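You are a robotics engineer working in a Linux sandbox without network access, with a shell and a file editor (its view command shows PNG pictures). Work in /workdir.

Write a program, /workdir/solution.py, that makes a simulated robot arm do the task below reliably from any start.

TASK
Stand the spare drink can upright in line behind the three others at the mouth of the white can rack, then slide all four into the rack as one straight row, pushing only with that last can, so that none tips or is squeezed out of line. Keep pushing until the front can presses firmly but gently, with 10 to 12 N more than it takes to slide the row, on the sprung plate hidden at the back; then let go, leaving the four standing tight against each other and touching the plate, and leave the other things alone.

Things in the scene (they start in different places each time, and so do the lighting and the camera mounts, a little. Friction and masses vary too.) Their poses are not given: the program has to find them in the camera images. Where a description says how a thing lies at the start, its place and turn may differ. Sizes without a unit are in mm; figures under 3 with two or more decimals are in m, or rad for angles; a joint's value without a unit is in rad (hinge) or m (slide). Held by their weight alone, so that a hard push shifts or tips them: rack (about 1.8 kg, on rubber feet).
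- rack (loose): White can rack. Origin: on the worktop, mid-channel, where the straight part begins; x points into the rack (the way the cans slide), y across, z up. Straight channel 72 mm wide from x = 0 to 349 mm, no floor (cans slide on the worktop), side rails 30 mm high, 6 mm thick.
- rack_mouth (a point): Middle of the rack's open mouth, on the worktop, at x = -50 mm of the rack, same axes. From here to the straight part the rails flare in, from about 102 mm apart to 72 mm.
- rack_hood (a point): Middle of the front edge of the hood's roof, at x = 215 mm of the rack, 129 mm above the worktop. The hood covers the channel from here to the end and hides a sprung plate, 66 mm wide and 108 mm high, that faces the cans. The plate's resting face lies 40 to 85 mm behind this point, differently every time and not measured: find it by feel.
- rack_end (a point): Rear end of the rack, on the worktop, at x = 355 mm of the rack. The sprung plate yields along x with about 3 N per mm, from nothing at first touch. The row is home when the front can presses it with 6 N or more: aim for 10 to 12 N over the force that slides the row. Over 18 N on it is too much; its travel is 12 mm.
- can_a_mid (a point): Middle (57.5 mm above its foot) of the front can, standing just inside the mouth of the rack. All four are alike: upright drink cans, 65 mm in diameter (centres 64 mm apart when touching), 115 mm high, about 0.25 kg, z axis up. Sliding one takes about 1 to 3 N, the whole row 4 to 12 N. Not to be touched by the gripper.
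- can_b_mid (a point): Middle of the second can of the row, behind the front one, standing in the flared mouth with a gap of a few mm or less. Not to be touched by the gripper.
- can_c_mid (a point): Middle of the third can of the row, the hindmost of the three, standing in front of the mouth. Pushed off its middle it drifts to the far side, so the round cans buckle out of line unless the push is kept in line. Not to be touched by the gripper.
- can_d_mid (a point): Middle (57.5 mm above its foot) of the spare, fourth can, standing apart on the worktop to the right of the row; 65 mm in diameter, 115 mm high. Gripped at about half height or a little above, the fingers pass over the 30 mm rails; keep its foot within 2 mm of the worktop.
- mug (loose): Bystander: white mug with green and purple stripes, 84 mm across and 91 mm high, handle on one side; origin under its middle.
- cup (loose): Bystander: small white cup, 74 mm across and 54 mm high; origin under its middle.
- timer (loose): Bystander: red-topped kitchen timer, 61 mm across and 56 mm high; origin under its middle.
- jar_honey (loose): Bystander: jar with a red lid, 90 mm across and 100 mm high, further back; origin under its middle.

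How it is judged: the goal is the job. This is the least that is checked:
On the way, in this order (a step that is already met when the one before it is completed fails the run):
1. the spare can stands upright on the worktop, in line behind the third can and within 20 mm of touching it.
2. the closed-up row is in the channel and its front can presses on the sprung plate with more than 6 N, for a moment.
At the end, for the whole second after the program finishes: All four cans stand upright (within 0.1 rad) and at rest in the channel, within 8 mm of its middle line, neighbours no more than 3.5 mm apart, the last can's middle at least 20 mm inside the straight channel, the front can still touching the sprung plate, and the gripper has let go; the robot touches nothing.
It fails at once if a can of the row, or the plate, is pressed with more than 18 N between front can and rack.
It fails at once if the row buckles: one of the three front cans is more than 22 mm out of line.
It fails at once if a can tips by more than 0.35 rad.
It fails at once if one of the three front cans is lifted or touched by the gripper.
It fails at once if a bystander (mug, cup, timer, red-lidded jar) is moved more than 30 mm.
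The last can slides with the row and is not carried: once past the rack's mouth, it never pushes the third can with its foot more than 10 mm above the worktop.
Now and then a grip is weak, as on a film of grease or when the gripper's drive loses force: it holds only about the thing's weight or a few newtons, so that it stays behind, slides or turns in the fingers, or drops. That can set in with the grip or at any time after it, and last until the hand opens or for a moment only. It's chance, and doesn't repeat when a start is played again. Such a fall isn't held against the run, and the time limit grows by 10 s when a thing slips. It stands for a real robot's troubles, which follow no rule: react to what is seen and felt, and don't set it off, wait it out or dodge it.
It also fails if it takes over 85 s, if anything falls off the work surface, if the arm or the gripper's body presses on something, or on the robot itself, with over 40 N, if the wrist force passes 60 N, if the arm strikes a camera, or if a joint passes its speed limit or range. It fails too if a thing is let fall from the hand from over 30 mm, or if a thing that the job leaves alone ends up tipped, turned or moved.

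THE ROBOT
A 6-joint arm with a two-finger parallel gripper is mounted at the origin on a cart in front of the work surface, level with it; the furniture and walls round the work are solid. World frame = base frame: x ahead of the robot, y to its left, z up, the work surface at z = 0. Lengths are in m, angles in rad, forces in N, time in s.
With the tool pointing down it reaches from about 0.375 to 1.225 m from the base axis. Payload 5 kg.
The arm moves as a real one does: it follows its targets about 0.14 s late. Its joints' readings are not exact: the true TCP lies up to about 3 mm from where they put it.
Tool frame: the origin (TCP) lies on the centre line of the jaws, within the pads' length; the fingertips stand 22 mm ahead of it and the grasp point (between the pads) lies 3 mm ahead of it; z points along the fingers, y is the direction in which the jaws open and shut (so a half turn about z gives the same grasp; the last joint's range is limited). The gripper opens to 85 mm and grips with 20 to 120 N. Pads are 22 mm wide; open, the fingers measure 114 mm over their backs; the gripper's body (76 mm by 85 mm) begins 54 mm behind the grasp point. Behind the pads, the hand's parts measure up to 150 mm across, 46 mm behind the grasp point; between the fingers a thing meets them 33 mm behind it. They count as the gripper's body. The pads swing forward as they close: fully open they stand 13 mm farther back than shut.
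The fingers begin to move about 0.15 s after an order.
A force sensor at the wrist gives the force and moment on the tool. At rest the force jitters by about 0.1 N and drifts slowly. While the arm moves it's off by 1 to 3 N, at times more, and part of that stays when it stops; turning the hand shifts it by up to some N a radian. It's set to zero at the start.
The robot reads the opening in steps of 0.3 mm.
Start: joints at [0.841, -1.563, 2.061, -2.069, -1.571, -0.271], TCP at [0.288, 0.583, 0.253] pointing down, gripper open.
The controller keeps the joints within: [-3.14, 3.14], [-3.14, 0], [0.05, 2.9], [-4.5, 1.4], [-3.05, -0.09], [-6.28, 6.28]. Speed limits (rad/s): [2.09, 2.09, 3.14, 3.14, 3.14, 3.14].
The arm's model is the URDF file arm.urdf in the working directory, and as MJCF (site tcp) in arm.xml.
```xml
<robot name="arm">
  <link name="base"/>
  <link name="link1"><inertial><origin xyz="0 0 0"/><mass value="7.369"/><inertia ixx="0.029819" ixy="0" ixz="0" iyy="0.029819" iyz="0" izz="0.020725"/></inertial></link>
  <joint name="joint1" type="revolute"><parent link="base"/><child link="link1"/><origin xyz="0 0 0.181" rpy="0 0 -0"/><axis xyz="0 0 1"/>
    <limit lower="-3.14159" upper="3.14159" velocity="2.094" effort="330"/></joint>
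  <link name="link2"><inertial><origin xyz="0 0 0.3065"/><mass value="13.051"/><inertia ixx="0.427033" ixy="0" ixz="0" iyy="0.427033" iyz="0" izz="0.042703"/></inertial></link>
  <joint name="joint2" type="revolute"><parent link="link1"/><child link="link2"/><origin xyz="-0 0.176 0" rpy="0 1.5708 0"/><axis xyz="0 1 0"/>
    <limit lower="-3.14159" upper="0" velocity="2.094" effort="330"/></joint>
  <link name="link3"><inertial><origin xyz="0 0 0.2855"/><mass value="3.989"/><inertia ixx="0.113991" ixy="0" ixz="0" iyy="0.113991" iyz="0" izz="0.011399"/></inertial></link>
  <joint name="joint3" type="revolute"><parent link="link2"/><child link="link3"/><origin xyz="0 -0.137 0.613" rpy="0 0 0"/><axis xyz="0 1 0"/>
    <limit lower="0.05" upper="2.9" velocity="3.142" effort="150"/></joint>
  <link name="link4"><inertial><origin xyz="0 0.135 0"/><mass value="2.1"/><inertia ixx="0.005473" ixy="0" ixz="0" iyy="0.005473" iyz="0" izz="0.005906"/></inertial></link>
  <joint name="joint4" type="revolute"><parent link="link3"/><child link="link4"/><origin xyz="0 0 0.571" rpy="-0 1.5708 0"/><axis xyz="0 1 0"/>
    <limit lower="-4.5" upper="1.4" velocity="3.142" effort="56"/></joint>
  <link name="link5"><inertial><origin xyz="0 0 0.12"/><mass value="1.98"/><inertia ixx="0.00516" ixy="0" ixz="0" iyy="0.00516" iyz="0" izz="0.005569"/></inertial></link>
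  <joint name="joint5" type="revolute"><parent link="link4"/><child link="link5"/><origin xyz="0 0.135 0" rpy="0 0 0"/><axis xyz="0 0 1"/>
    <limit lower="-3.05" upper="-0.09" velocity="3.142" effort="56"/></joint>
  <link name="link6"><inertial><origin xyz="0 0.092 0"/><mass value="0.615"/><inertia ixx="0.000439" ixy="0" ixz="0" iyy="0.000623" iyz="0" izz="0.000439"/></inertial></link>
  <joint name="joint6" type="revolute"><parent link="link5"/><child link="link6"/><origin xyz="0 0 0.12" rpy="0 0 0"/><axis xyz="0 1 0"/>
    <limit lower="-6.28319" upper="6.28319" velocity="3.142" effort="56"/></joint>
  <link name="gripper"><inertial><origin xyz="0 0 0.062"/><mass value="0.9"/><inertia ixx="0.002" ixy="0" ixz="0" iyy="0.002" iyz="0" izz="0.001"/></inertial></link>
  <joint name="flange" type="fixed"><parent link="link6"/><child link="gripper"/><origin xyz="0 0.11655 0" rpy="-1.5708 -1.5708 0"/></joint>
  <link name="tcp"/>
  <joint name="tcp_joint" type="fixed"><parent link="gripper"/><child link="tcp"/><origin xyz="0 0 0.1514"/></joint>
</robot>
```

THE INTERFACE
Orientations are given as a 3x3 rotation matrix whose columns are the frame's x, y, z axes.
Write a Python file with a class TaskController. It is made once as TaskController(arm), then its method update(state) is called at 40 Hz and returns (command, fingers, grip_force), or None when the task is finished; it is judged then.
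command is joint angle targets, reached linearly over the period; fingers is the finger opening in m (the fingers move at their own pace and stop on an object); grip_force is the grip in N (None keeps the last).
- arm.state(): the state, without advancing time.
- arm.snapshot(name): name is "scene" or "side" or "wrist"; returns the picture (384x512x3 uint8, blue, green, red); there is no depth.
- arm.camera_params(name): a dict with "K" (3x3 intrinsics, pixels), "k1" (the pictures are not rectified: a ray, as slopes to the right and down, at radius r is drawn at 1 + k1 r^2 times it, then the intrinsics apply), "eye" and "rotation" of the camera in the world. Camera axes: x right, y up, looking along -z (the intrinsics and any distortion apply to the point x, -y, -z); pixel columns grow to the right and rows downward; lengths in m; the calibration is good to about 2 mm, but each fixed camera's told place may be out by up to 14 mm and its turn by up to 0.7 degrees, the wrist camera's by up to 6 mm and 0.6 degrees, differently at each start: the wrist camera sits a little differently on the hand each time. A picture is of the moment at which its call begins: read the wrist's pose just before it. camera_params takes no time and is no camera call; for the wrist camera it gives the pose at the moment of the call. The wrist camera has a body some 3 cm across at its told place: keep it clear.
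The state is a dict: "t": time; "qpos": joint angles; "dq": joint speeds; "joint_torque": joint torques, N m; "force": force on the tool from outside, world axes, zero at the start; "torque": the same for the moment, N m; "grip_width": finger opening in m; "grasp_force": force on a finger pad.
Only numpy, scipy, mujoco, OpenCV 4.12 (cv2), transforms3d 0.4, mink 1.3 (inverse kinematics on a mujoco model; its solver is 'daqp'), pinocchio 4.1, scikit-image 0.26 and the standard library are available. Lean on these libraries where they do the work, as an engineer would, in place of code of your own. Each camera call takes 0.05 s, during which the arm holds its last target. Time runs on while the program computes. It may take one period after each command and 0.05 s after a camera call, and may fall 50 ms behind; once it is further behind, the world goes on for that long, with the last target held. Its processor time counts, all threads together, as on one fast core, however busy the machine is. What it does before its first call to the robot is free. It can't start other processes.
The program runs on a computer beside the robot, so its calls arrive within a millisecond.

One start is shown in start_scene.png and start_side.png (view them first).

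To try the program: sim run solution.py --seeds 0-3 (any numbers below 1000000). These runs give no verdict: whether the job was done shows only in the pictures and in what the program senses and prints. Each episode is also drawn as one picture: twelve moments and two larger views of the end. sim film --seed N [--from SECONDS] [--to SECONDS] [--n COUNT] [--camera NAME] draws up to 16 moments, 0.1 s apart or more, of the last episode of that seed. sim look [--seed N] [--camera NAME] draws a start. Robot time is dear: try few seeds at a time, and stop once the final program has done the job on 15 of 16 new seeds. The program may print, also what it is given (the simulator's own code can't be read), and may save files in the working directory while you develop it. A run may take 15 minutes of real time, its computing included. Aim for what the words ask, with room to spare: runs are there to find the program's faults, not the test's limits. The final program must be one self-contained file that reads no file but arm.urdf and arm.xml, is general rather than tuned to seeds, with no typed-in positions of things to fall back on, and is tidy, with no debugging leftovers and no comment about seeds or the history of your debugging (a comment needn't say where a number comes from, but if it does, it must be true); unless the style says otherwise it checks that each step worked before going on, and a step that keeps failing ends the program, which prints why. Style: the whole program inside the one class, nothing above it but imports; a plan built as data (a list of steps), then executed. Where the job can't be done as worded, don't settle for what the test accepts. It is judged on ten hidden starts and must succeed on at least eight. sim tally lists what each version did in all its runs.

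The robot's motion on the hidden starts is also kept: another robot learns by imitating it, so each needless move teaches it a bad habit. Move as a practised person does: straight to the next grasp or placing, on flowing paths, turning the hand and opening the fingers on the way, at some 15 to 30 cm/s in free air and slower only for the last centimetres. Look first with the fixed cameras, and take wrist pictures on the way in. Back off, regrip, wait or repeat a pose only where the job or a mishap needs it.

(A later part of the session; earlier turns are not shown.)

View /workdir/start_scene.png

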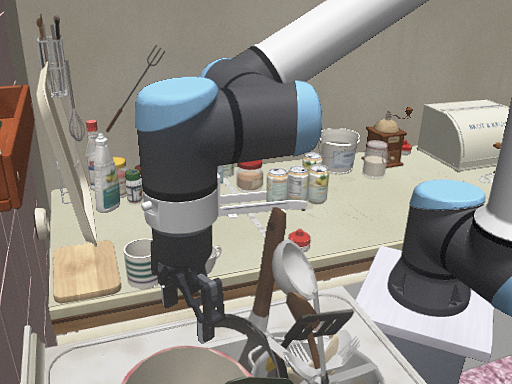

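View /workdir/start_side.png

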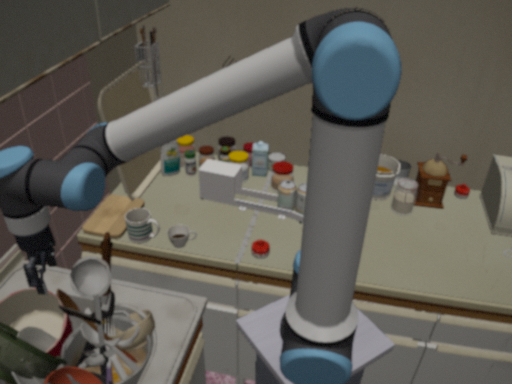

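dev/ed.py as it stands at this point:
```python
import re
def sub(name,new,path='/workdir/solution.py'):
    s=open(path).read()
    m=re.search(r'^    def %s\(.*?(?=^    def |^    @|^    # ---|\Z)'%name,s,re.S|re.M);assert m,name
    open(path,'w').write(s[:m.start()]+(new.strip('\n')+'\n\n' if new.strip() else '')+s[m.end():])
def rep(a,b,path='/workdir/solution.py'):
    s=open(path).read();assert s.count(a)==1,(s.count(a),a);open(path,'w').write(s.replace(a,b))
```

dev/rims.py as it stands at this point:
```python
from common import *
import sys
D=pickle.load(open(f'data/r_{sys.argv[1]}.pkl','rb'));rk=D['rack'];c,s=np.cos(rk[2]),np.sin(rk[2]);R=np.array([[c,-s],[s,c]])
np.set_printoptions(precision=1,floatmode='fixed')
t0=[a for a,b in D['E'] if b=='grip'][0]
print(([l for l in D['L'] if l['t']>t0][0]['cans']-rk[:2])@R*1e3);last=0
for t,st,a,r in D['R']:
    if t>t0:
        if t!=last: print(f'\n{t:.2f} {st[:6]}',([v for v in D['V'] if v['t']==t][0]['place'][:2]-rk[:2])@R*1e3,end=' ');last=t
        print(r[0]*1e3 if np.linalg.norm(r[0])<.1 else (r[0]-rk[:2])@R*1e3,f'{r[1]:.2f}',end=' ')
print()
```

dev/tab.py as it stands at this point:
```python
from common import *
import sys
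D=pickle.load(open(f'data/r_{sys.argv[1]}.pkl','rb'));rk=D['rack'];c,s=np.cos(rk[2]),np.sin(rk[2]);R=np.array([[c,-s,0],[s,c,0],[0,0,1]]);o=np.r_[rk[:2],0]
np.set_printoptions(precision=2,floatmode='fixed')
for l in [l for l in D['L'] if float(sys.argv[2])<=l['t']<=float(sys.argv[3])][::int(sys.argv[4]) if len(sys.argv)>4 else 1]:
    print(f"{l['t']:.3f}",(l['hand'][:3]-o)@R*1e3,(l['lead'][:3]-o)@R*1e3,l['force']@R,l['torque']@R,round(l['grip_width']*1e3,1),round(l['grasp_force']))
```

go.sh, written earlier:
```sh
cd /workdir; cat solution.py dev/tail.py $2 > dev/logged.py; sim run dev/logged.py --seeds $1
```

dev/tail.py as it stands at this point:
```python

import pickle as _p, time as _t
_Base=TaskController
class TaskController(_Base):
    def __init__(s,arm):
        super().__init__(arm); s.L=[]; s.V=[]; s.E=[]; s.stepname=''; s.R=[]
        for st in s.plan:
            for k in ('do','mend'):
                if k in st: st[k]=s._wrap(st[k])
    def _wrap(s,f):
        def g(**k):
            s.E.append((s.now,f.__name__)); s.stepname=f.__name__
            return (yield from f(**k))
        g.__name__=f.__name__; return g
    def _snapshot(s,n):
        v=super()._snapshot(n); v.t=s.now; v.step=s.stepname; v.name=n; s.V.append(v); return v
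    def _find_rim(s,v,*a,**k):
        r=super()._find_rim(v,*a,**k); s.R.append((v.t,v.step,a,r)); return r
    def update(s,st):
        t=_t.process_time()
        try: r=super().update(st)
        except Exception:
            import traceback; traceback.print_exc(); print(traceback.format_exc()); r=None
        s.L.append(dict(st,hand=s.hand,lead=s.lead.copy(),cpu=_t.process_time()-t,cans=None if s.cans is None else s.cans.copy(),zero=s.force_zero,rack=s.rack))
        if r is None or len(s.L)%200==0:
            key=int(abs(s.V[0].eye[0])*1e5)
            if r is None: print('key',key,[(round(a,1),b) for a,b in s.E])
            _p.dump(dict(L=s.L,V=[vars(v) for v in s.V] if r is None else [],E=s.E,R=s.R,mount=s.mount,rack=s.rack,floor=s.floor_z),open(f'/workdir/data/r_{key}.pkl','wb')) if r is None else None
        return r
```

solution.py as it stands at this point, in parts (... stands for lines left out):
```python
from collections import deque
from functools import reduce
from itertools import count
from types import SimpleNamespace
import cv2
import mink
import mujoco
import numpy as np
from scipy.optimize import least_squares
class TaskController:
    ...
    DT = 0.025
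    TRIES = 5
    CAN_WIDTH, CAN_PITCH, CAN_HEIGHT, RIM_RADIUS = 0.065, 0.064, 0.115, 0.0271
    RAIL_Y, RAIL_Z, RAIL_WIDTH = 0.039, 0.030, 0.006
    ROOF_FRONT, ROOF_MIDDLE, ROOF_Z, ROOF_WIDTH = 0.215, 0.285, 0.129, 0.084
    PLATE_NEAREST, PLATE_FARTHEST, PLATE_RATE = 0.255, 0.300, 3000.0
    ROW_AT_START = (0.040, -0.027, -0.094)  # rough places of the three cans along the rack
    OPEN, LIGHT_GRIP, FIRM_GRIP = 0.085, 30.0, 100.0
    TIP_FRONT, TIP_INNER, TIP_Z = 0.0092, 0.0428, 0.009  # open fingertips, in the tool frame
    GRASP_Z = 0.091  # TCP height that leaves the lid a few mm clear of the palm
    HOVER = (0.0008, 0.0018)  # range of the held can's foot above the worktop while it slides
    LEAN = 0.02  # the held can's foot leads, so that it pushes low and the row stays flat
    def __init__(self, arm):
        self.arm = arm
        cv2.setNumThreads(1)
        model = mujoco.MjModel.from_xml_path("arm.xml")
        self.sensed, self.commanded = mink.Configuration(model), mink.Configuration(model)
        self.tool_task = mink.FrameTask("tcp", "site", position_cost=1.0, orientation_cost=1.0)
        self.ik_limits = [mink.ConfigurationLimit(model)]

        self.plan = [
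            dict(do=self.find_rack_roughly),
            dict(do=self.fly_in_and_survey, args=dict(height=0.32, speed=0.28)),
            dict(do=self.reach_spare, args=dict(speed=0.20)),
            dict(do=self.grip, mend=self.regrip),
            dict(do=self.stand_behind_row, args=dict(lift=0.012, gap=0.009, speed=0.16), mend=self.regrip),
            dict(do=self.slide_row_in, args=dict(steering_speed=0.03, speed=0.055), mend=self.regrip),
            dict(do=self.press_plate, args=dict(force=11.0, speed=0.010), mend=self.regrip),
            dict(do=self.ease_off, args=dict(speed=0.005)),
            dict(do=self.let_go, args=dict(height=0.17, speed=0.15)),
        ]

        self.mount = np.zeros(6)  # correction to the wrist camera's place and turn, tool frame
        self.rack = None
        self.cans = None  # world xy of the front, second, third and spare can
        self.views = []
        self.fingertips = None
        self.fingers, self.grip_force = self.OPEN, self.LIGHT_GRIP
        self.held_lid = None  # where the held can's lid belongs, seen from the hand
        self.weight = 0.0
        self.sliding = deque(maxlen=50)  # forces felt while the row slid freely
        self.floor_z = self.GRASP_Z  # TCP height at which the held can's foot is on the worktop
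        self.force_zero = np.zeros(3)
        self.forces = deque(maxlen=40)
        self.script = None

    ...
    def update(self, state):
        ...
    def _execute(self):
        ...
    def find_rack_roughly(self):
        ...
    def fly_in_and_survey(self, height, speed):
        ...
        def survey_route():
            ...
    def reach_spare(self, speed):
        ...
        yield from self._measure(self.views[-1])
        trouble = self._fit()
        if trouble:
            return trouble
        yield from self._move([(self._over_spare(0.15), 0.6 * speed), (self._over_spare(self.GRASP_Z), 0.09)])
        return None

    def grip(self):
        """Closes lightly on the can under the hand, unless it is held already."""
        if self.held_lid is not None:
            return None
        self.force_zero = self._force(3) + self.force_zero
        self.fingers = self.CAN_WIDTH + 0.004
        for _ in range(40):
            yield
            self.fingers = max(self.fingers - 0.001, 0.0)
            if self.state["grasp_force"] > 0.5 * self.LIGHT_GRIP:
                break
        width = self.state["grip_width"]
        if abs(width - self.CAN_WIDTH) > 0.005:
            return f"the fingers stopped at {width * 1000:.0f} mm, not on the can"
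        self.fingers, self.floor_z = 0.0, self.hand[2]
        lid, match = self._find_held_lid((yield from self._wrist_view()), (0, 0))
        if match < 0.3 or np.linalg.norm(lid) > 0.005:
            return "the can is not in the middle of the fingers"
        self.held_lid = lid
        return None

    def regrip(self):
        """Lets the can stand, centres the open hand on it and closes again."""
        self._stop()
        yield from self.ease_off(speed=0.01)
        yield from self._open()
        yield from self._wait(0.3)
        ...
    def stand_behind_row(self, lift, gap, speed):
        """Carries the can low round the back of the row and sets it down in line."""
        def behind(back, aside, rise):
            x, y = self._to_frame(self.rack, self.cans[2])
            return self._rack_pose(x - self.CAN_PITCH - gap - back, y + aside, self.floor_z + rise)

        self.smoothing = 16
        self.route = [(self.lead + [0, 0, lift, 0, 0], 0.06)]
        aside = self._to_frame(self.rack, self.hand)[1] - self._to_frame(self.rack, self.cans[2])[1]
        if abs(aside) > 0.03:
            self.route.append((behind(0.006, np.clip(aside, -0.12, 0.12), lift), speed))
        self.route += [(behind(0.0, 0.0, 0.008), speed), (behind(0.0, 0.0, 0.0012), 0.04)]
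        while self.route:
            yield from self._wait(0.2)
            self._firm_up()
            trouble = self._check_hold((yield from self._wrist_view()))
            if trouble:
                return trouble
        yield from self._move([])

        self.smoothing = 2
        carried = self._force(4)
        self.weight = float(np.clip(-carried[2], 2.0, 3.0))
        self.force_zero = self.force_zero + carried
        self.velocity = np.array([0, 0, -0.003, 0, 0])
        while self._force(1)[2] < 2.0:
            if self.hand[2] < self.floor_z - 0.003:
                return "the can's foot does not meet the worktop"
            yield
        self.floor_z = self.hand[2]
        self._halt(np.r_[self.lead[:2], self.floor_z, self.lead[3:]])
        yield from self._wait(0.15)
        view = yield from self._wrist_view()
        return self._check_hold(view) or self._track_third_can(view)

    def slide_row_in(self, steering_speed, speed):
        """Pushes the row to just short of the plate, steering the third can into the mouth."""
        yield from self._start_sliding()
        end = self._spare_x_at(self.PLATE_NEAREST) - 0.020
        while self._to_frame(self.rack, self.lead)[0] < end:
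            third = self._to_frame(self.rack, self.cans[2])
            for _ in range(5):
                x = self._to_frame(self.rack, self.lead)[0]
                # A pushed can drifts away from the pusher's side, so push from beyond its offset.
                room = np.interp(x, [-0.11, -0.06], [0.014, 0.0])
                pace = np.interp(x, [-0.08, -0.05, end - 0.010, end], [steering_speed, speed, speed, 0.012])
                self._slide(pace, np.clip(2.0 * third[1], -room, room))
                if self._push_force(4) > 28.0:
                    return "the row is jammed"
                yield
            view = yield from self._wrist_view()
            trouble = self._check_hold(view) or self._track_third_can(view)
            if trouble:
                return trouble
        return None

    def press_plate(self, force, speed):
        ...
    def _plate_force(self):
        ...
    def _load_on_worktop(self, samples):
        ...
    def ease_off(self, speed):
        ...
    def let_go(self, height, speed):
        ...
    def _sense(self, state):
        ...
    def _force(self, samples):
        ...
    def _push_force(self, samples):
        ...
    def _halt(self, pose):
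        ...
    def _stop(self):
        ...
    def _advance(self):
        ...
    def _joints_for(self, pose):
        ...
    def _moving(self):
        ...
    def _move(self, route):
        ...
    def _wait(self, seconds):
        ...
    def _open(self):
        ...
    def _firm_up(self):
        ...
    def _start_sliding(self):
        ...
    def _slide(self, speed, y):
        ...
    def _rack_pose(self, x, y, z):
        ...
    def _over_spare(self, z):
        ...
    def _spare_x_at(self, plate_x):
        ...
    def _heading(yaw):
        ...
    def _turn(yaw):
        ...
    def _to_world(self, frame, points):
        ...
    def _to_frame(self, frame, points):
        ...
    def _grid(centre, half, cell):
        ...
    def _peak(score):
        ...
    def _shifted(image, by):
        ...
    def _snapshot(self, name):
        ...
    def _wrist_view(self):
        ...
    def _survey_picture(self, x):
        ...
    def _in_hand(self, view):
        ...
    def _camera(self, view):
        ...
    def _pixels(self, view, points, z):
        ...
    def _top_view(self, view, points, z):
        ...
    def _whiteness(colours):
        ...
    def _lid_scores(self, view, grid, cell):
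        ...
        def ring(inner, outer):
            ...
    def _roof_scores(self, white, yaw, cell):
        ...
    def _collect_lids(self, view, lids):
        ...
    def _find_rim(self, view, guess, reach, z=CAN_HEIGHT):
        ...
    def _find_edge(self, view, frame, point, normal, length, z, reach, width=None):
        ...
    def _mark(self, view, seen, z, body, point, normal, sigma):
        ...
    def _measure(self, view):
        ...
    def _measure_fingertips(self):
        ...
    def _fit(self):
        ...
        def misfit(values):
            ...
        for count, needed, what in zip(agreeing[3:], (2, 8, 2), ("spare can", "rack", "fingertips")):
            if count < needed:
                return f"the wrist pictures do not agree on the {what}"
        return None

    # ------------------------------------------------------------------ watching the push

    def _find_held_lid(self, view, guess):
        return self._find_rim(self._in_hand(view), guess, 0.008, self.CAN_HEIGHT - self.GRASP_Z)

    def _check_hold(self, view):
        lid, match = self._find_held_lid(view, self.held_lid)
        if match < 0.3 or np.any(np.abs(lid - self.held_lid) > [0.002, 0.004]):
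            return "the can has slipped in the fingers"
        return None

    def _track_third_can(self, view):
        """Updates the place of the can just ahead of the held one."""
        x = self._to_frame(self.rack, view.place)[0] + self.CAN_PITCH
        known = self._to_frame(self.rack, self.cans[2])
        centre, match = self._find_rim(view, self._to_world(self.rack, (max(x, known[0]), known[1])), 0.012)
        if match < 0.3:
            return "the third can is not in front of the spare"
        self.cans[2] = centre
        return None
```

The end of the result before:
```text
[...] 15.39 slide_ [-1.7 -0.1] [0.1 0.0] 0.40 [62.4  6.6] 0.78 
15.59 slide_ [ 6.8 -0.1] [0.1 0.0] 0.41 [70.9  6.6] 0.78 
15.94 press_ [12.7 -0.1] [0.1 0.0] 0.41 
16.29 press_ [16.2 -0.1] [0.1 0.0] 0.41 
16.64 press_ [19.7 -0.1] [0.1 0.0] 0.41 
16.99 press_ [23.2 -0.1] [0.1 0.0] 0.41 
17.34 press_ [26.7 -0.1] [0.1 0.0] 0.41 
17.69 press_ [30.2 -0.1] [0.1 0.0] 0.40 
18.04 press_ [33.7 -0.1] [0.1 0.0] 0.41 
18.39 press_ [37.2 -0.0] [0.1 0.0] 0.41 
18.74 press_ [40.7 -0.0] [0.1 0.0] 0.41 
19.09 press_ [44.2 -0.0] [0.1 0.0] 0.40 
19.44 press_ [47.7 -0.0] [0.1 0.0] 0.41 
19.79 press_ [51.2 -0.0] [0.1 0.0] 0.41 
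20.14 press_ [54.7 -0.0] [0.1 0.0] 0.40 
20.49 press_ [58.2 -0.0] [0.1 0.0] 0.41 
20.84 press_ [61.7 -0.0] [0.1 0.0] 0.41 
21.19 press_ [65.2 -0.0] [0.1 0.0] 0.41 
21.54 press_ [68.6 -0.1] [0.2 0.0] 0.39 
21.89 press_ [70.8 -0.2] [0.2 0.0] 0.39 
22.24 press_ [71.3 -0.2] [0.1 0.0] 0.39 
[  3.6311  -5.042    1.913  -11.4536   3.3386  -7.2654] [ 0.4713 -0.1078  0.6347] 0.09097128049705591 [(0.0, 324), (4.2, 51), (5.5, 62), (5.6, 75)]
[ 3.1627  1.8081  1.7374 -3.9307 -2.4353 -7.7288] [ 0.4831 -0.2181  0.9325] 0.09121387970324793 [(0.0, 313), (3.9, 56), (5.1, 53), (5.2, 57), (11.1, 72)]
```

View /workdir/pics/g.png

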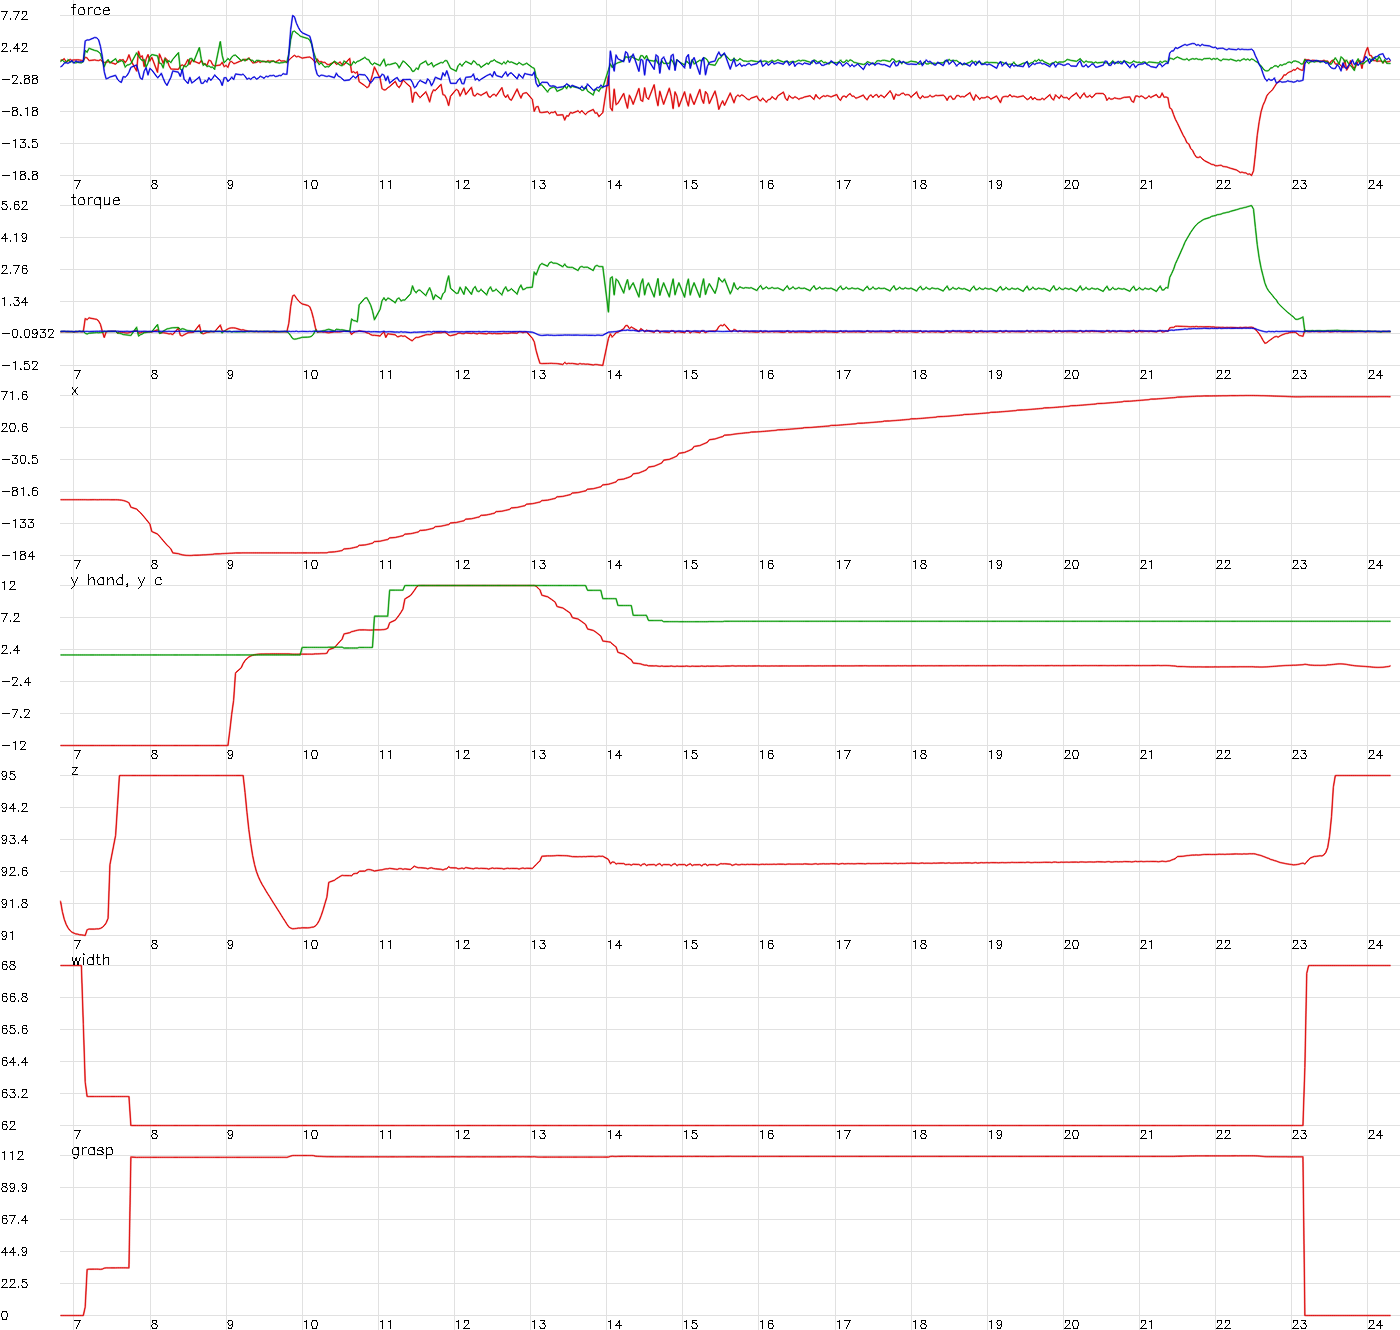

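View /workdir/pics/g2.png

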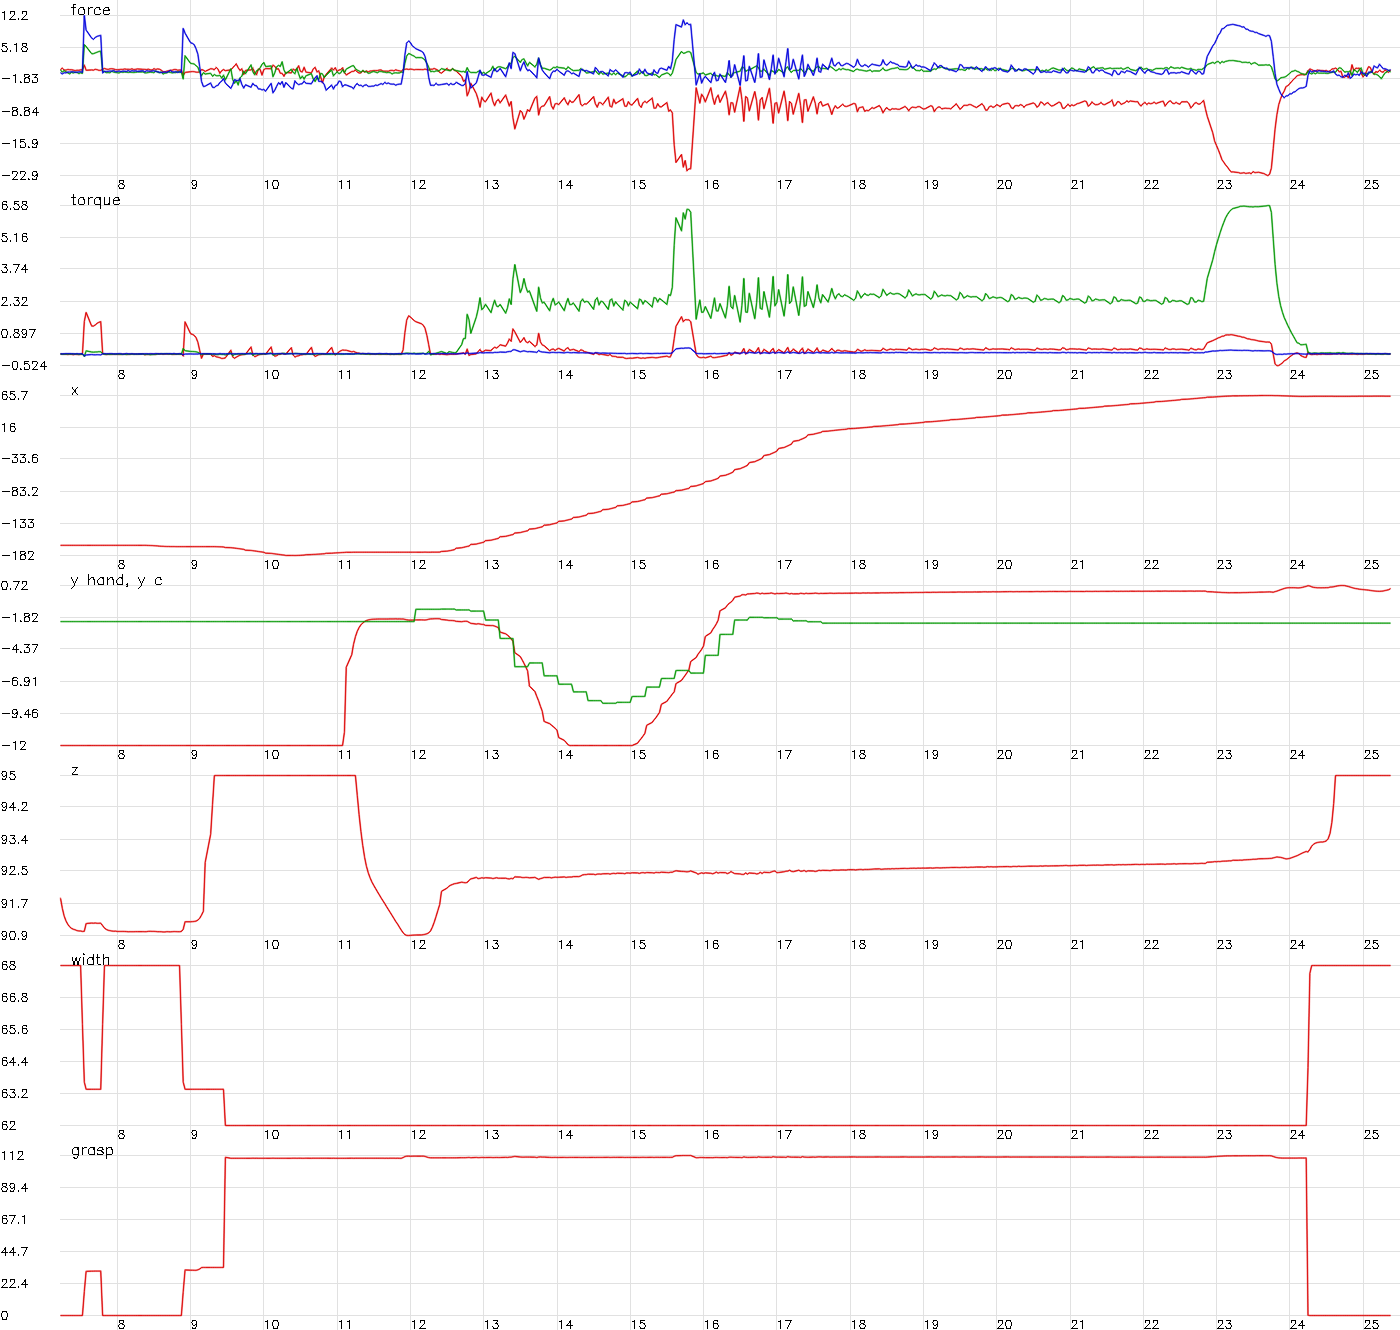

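```bash
cd /workdir; cat > dev/e4.py <<'E'
from ed import *
sub('grip','''
    def grip(self):
        """Closes lightly on the can under the hand, unless it is held already."""
        if self.held_lid is not None:
            return None
        self.force_zero = self.force_zero + self._force(3)
        self.fingers = self.CAN_WIDTH + 0.004
        for _ in range(40):
            yield
            self.fingers = max(self.fingers - 0.001, 0.0)
            if self.state["grasp_force"] > 0.5:
                break
        self.fingers = 0.0
        yield from self._wait(0.05)
        self.floor_z = self.hand[2]
        view = yield from self._wrist_view()
        width = self.state["grip_width"]
        if abs(width - self.CAN_WIDTH) > 0.005:
            return f"the fingers stopped at {width * 1000:.0f} mm, not on the can"
        self.held_lid = self._lid_patch(view, 0.0)
        return None
''')
sub('_find_held_lid','''
    def _lid_patch(self, view, margin):
        """The part of the held can's lid and shoulder that the fingers leave in view."""
        grid = self._grid((0.012, 0.0), 0.020 + margin, 0.0005)
        return self._top_view(self._in_hand(view), grid, self.CAN_HEIGHT - self.GRASP_Z)
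''')
sub('_check_hold','''
    def _check_hold(self, view):
        """Compares the lid, seen from the hand, with how it looked when it was gripped."""
        score = cv2.matchTemplate(self._lid_patch(view, 0.005), self.held_lid, cv2.TM_CCOEFF_NORMED)
        shift = self._grid((0, 0), 0.005, 0.0005)[self._peak(score)]
        self.dbg = (score.max(), shift)
        if score.max() < 0.7 or np.any(np.abs(shift) > [0.0018, 0.003]):
            return "the can has slipped in the fingers"
        return None
''')
rep("# where the held can's lid belongs, seen from the hand","# how the held can's lid looks from the hand")
rep('np.clip(2.0 * third[1]','np.clip(self.GAIN * third[1]')
rep('    TRIES = 5\n','    TRIES = 5\n    GAIN = 0.0\n')
rep("    def update(s,st):","""    def _check_hold(s,v):
        r=super()._check_hold(v); s.R.append((v.t,v.step,(),(s.dbg[1],s.dbg[0]))); return r
    def update(s,st):""",'/workdir/dev/tail.py')
E
cd dev; python e4.py; cd ..; cat > dev/short.py <<'E'
_B2=TaskController
class TaskController(_B2):
    def __init__(s,arm):
        super().__init__(arm); s.plan=s.plan[:6]; s.PLATE_NEAREST=.2
E
for g in 0.0 1.0; do sed -i "s/GAIN = .*/GAIN = $g/" solution.py; bash dev/go.sh 0-1 dev/short.py | grep -v drawn; for k in 3244 1281; do python dev/rims.py $k | grep -E 'slide|\['| awk 'NR<5||/slide/'; python dev/tab.py $k 10 30 | awk '{gsub(/[][]/," "); if(-$8>m)m=-$8} END{print "maxF",m}'; done; done
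```

```text
seed 0: ran (16.8 s, 0.2 s of it while the program computed)
  peaks (forces smoothed over 0.04 s; joint_speed as a share of its limit): {'wrist_N': 21.89, 'joint_speed': 0.22}
  printed:
    Done: the row is home.
    key 3244 [(0.0, 'find_rack_roughly'), (0.2, 'fly_in_and_survey'), (4.3, 'reach_spare'), (7.2, 'grip'), (7.7, 'stand_behind_row'), (10.9, 'slide_row_in')]
seed 1: ran (15.99 s, 0.14 s of it while the program computed)
  peaks (forces smoothed over 0.04 s; joint_speed as a share of its limit): {'wrist_N': 10.84, 'joint_speed': 0.24}
  printed:
    Done: the row is home.
    key 1281 [(0.0, 'find_rack_roughly'), (0.2, 'fly_in_and_survey'), (4.7, 'reach_spare'), (6.8, 'grip'), (7.3, 'stand_behind_row'), (10.1, 'slide_row_in')]
2 run
[[  29.2    2.0]
 [ -38.2    2.4]
 [-104.3   -2.2]
 [-166.7 -262.9]]
11.22 slide_ [-176.9   -1.8] [0.5 0.0] 0.99 [-105.5   -1.2] 0.76 
11.43 slide_ [-172.7   -0.5] [0.5 0.0] 0.99 [-105.6   -1.2] 0.75 
11.62 slide_ [-166.9    0.0] [0.5 0.0] 0.99 [-102.9   -1.4] 0.74 
11.82 slide_ [-161.1    0.0] [0.5 0.0] 0.99 [-97.7  -1.9] 0.71 
12.03 slide_ [-155.1    0.1] [0.5 0.0] 0.99 [-92.0  -4.3] 0.73 
12.22 slide_ [-149.1   -0.0] [0.5 0.0] 0.99 [-86.4  -5.0] 0.74 
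12.43 slide_ [-143.3   -0.0] [0.5 0.0] 0.99 [-80.4  -3.8] 0.73 
12.62 slide_ [-137.2   -0.0] [0.5 0.0] 0.99 [-73.9  -2.7] 0.73 
12.82 slide_ [-131.2   -0.0] [0.5 0.0] 0.99 [-68.0  -2.7] 0.75 
13.03 slide_ [-125.2   -0.1] [0.5 0.0] 0.99 [-62.0  -2.6] 0.75 
13.22 slide_ [-119.2   -0.1] [0.5 0.0] 0.99 [-56.0  -2.6] 0.75 
13.43 slide_ [-113.2   -0.0] [0.5 0.0] 0.99 [-50.1  -2.7] 0.75 
13.62 slide_ [-107.2   -0.0] [0.5 0.0] 0.99 [-44.1  -2.8] 0.74 
13.82 slide_ [-101.2   -0.0] [0.5 0.0] 0.99 [-38.1  -2.9] 0.74 
14.03 slide_ [-95.2  -0.0] [0.5 0.0] 0.99 [-32.1  -3.0] 0.74 
14.22 slide_ [-89.2  -0.0] [0.5 0.0] 0.99 [-26.2  -3.1] 0.74 
14.43 slide_ [-83.2   0.0] [0.5 0.0] 0.99 [-20.2  -3.2] 0.72 
14.62 slide_ [-77.1   0.0] [0.5 0.0] 0.99 [-14.0  -3.3] 0.72 
14.82 slide_ [-70.0   0.0] [0.5 0.0] 0.99 [-6.9 -3.3] 0.73 
15.03 slide_ [-62.2   0.2] [0.5 0.0] 0.99 [ 0.6 -3.3] 0.74 
15.22 slide_ [-52.4   0.3] [0.5 0.0] 0.98 [10.6 -3.3] 0.74 
15.43 slide_ [-45.8   0.3] [0.5 0.0] 0.99 [17.2 -3.2] 0.74 
maxF 18.95
[[  27.5   -0.0]
 [ -39.1   -2.2]
 [-106.7    1.6]
 [ -94.7 -143.6]]
10.43 slide_ [-179.3    1.6] [0.5 0.0] 0.99 [-106.0    2.7] 0.75 
10.62 slide_ [-175.0    0.6] [0.5 0.0] 0.99 [-106.0    2.6] 0.75 
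10.82 slide_ [-169.2    0.2] [0.5 0.0] 0.99 [-103.6    2.5] 0.73 
11.03 slide_ [-163.3    0.1] [0.5 0.0] 0.99 [-97.8   7.8] 0.73 
11.22 slide_ [-157.4   -0.0] [0.5 0.0] 0.99 [-93.0  10.5] 0.77 
11.43 slide_ [-151.4   -0.0] [0.5 0.0] 0.99 [-87.0  10.5] 0.75 
11.62 slide_ [-145.4   -0.0] [0.5 0.0] 0.99 [-81.0  10.6] 0.75 
11.82 slide_ [-139.5   -0.1] [0.5 0.0] 0.99 [-75.3  10.1] 0.77 
12.03 slide_ [-133.5   -0.0] [0.5 0.0] 0.99 [-69.1  10.0] 0.73 
12.22 slide_ [-127.5   -0.0] [0.5 0.0] 0.99 [-63.0   9.9] 0.74 
12.43 slide_ [-121.5   -0.0] [0.5 0.0] 0.99 [-57.0   9.9] 0.74 
12.62 slide_ [-115.5   -0.0] [0.5 0.0] 0.99 [-51.0   9.9] 0.74 
12.82 slide_ [-109.5   -0.0] [0.5 0.0] 0.99 [-45.0   9.9] 0.74 
13.03 slide_ [-103.5   -0.0] [0.5 0.0] 0.99 [-39.0   9.9] 0.74 
13.22 slide_ [-97.5  -0.0] [0.5 0.0] 0.99 [-33.0   9.9] 0.74 
13.43 slide_ [-91.5  -0.0] [0.5 0.0] 0.99 [-27.0   9.9] 0.74 
13.62 slide_ [-85.7  -0.4] [0.5 0.0] 0.99 [-21.6   9.6] 0.75 
13.82 slide_ [-79.7  -0.5] [0.5 0.0] 0.99 [-15.5   9.5] 0.76 
14.03 slide_ [-73.1  -0.5] [0.5 0.0] 0.99 [-9.1  9.7] 0.76 
14.22 slide_ [-65.3  -0.4] [0.5 0.0] 0.99 [-1.1  9.2] 0.76 
14.43 slide_ [-56.2  -0.4] [0.5 0.0] 0.99 [8.0 9.1] 0.75 
14.62 slide_ [-47.9  -0.4] [0.5 0.0] 0.99 [16.4  9.0] 0.74 
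maxF 9.96
seed 0: ran (16.84 s, 0.24 s of it while the program computed)
  peaks (forces smoothed over 0.04 s; joint_speed as a share of its limit): {'wrist_N': 24.54, 'joint_speed': 0.22}
  printed:
    Done: the row is home.
    key 3244 [(0.0, 'find_rack_roughly'), (0.3, 'fly_in_and_survey'), (4.3, 'reach_spare'), (7.2, 'grip'), (7.7, 'stand_behind_row'), (10.9, 'slide_row_in')]
seed 1: ran (16.07 s, 0.23 s of it while the program computed)
  peaks (forces smoothed over 0.04 s; joint_speed as a share of its limit): {'wrist_N': 9.7, 'joint_speed': 0.24}
  printed:
    Done: the row is home.
    key 1281 [(0.0, 'find_rack_roughly'), (0.2, 'fly_in_and_survey'), (4.7, 'reach_spare'), (6.9, 'grip'), (7.3, 'stand_behind_row'), (10.1, 'slide_row_in')]
2 run
[[  29.2    2.0]
 [ -38.2    2.4]
 [-104.3   -2.2]
 [-166.7 -262.9]]
11.25 slide_ [-176.9   -1.9] [0.5 0.0] 0.99 [-105.5   -1.2] 0.76 
11.45 slide_ [-172.7   -1.3] [0.5 0.0] 0.99 [-105.6   -1.2] 0.75 
11.65 slide_ [-166.9   -1.1] [0.5 0.0] 0.99 [-102.9   -1.4] 0.74 
11.85 slide_ [-161.1   -1.2] [0.5 0.0] 0.99 [-97.6  -1.8] 0.73 
12.05 slide_ [-155.1   -1.4] [0.5 0.0] 0.99 [-91.8  -3.8] 0.76 
12.25 slide_ [-149.1   -2.0] [0.5 0.0] 0.99 [-86.1  -5.4] 0.74 
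12.45 slide_ [-143.2   -3.5] [0.5 0.0] 0.99 [-80.0  -5.0] 0.74 
12.65 slide_ [-137.1   -4.9] [0.5 0.0] 0.99 [-73.7  -4.6] 0.76 
12.85 slide_ [-131.1   -5.0] [0.5 0.0] 0.99 [-67.6  -4.7] 0.75 
13.05 slide_ [-125.2   -4.8] [0.5 0.0] 0.99 [-61.7  -4.5] 0.75 
13.25 slide_ [-119.2   -4.7] [0.5 0.0] 0.99 [-55.6  -4.5] 0.74 
13.45 slide_ [-113.2   -4.6] [0.5 0.0] 0.99 [-49.7  -4.5] 0.76 
13.65 slide_ [-107.2   -4.5] [0.5 0.0] 0.99 [-43.7  -4.6] 0.77 
13.85 slide_ [-101.2   -4.6] [0.5 0.0] 0.99 [-37.7  -4.7] 0.77 
14.05 slide_ [-95.2  -4.6] [0.5 0.0] 0.99 [-31.7  -4.8] 0.77 
14.25 slide_ [-89.2  -4.7] [0.5 0.0] 0.99 [-25.8  -5.0] 0.77 
14.45 slide_ [-83.2  -4.8] [0.5 0.0] 0.99 [-19.8  -5.2] 0.77 
14.65 slide_ [-77.4  -4.7] [0.5 0.0] 0.99 [-14.3  -5.9] 0.75 
14.85 slide_ [-70.3  -3.7] [0.5 0.0] 0.98 [-7.2 -5.5] 0.75 
15.05 slide_ [-61.7  -1.6] [0.5 0.0] 0.99 [ 1.5 -4.5] 0.71 
15.25 slide_ [-52.2  -0.2] [0.5 0.0] 0.99 [10.9 -3.7] 0.73 
15.45 slide_ [-45.6   0.2] [0.5 0.0] 0.99 [17.4 -3.5] 0.76 
maxF 20.99
[[  27.5   -0.0]
 [ -39.1   -2.1]
 [-106.7    1.6]
 [ -94.8 -143.6]]
10.47 slide_ [-179.3    1.8] [0.5 0.0] 0.99 [-106.0    2.7] 0.75 
10.68 slide_ [-175.0    2.5] [0.5 0.0] 0.99 [-106.0    2.6] 0.74 
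10.88 slide_ [-169.2    2.8] [0.5 0.0] 0.99 [-103.6    2.6] 0.71 
11.07 slide_ [-163.3    2.7] [0.5 0.0] 0.99 [-97.8   7.7] 0.72 
11.28 slide_ [-157.4    3.0] [0.5 0.0] 0.99 [-92.9  11.0] 0.74 
11.47 slide_ [-151.4    6.2] [0.5 0.0] 0.99 [-86.7  13.5] 0.75 
11.68 slide_ [-145.5    9.8] [0.5 0.0] 0.99 [-80.7  15.6] 0.73 
11.88 slide_ [-139.4   12.7] [0.5 0.0] 0.99 [-74.4  17.2] 0.72 
12.07 slide_ [-133.5   13.7] [0.5 0.0] 0.99 [-68.4  17.1] 0.70 
12.28 slide_ [-127.5   14.0] [0.5 0.0] 0.99 [-62.4  16.1] 0.74 
12.47 slide_ [-121.5   14.0] [0.5 0.0] 0.99 [-56.3  15.9] 0.72 
12.68 slide_ [-115.5   14.0] [0.5 0.0] 0.99 [-50.3  16.0] 0.73 
12.88 slide_ [-109.5   13.9] [0.5 0.0] 0.99 [-44.3  15.9] 0.72 
13.07 slide_ [-103.7   12.7] [0.5 0.0] 0.99 [-38.7  15.2] 0.75 
13.28 slide_ [-97.6  11.2] [0.5 0.0] 0.99 [-32.6  13.3] 0.74 
13.47 slide_ [-91.6   9.6] [0.5 0.0] 0.99 [-26.6  11.4] 0.73 
13.68 slide_ [-85.6   7.9] [0.5 0.0] 0.99 [-20.6   9.6] 0.73 
13.88 slide_ [-79.5   6.3] [0.5 0.0] 0.99 [-14.4   7.8] 0.71 
14.07 slide_ [-73.0   4.5] [0.5 0.0] 0.99 [-8.0  6.4] 0.76 
14.28 slide_ [-65.3   2.3] [0.5 0.0] 0.99 [-0.5  5.3] 0.75 
14.47 slide_ [-56.2   0.4] [0.5 0.0] 0.99 [7.9 5.9] 0.76 
14.68 slide_ [-47.8  -0.1] [0.5 0.0] 0.99 [16.3  5.7] 0.75 
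maxF 9.17
```

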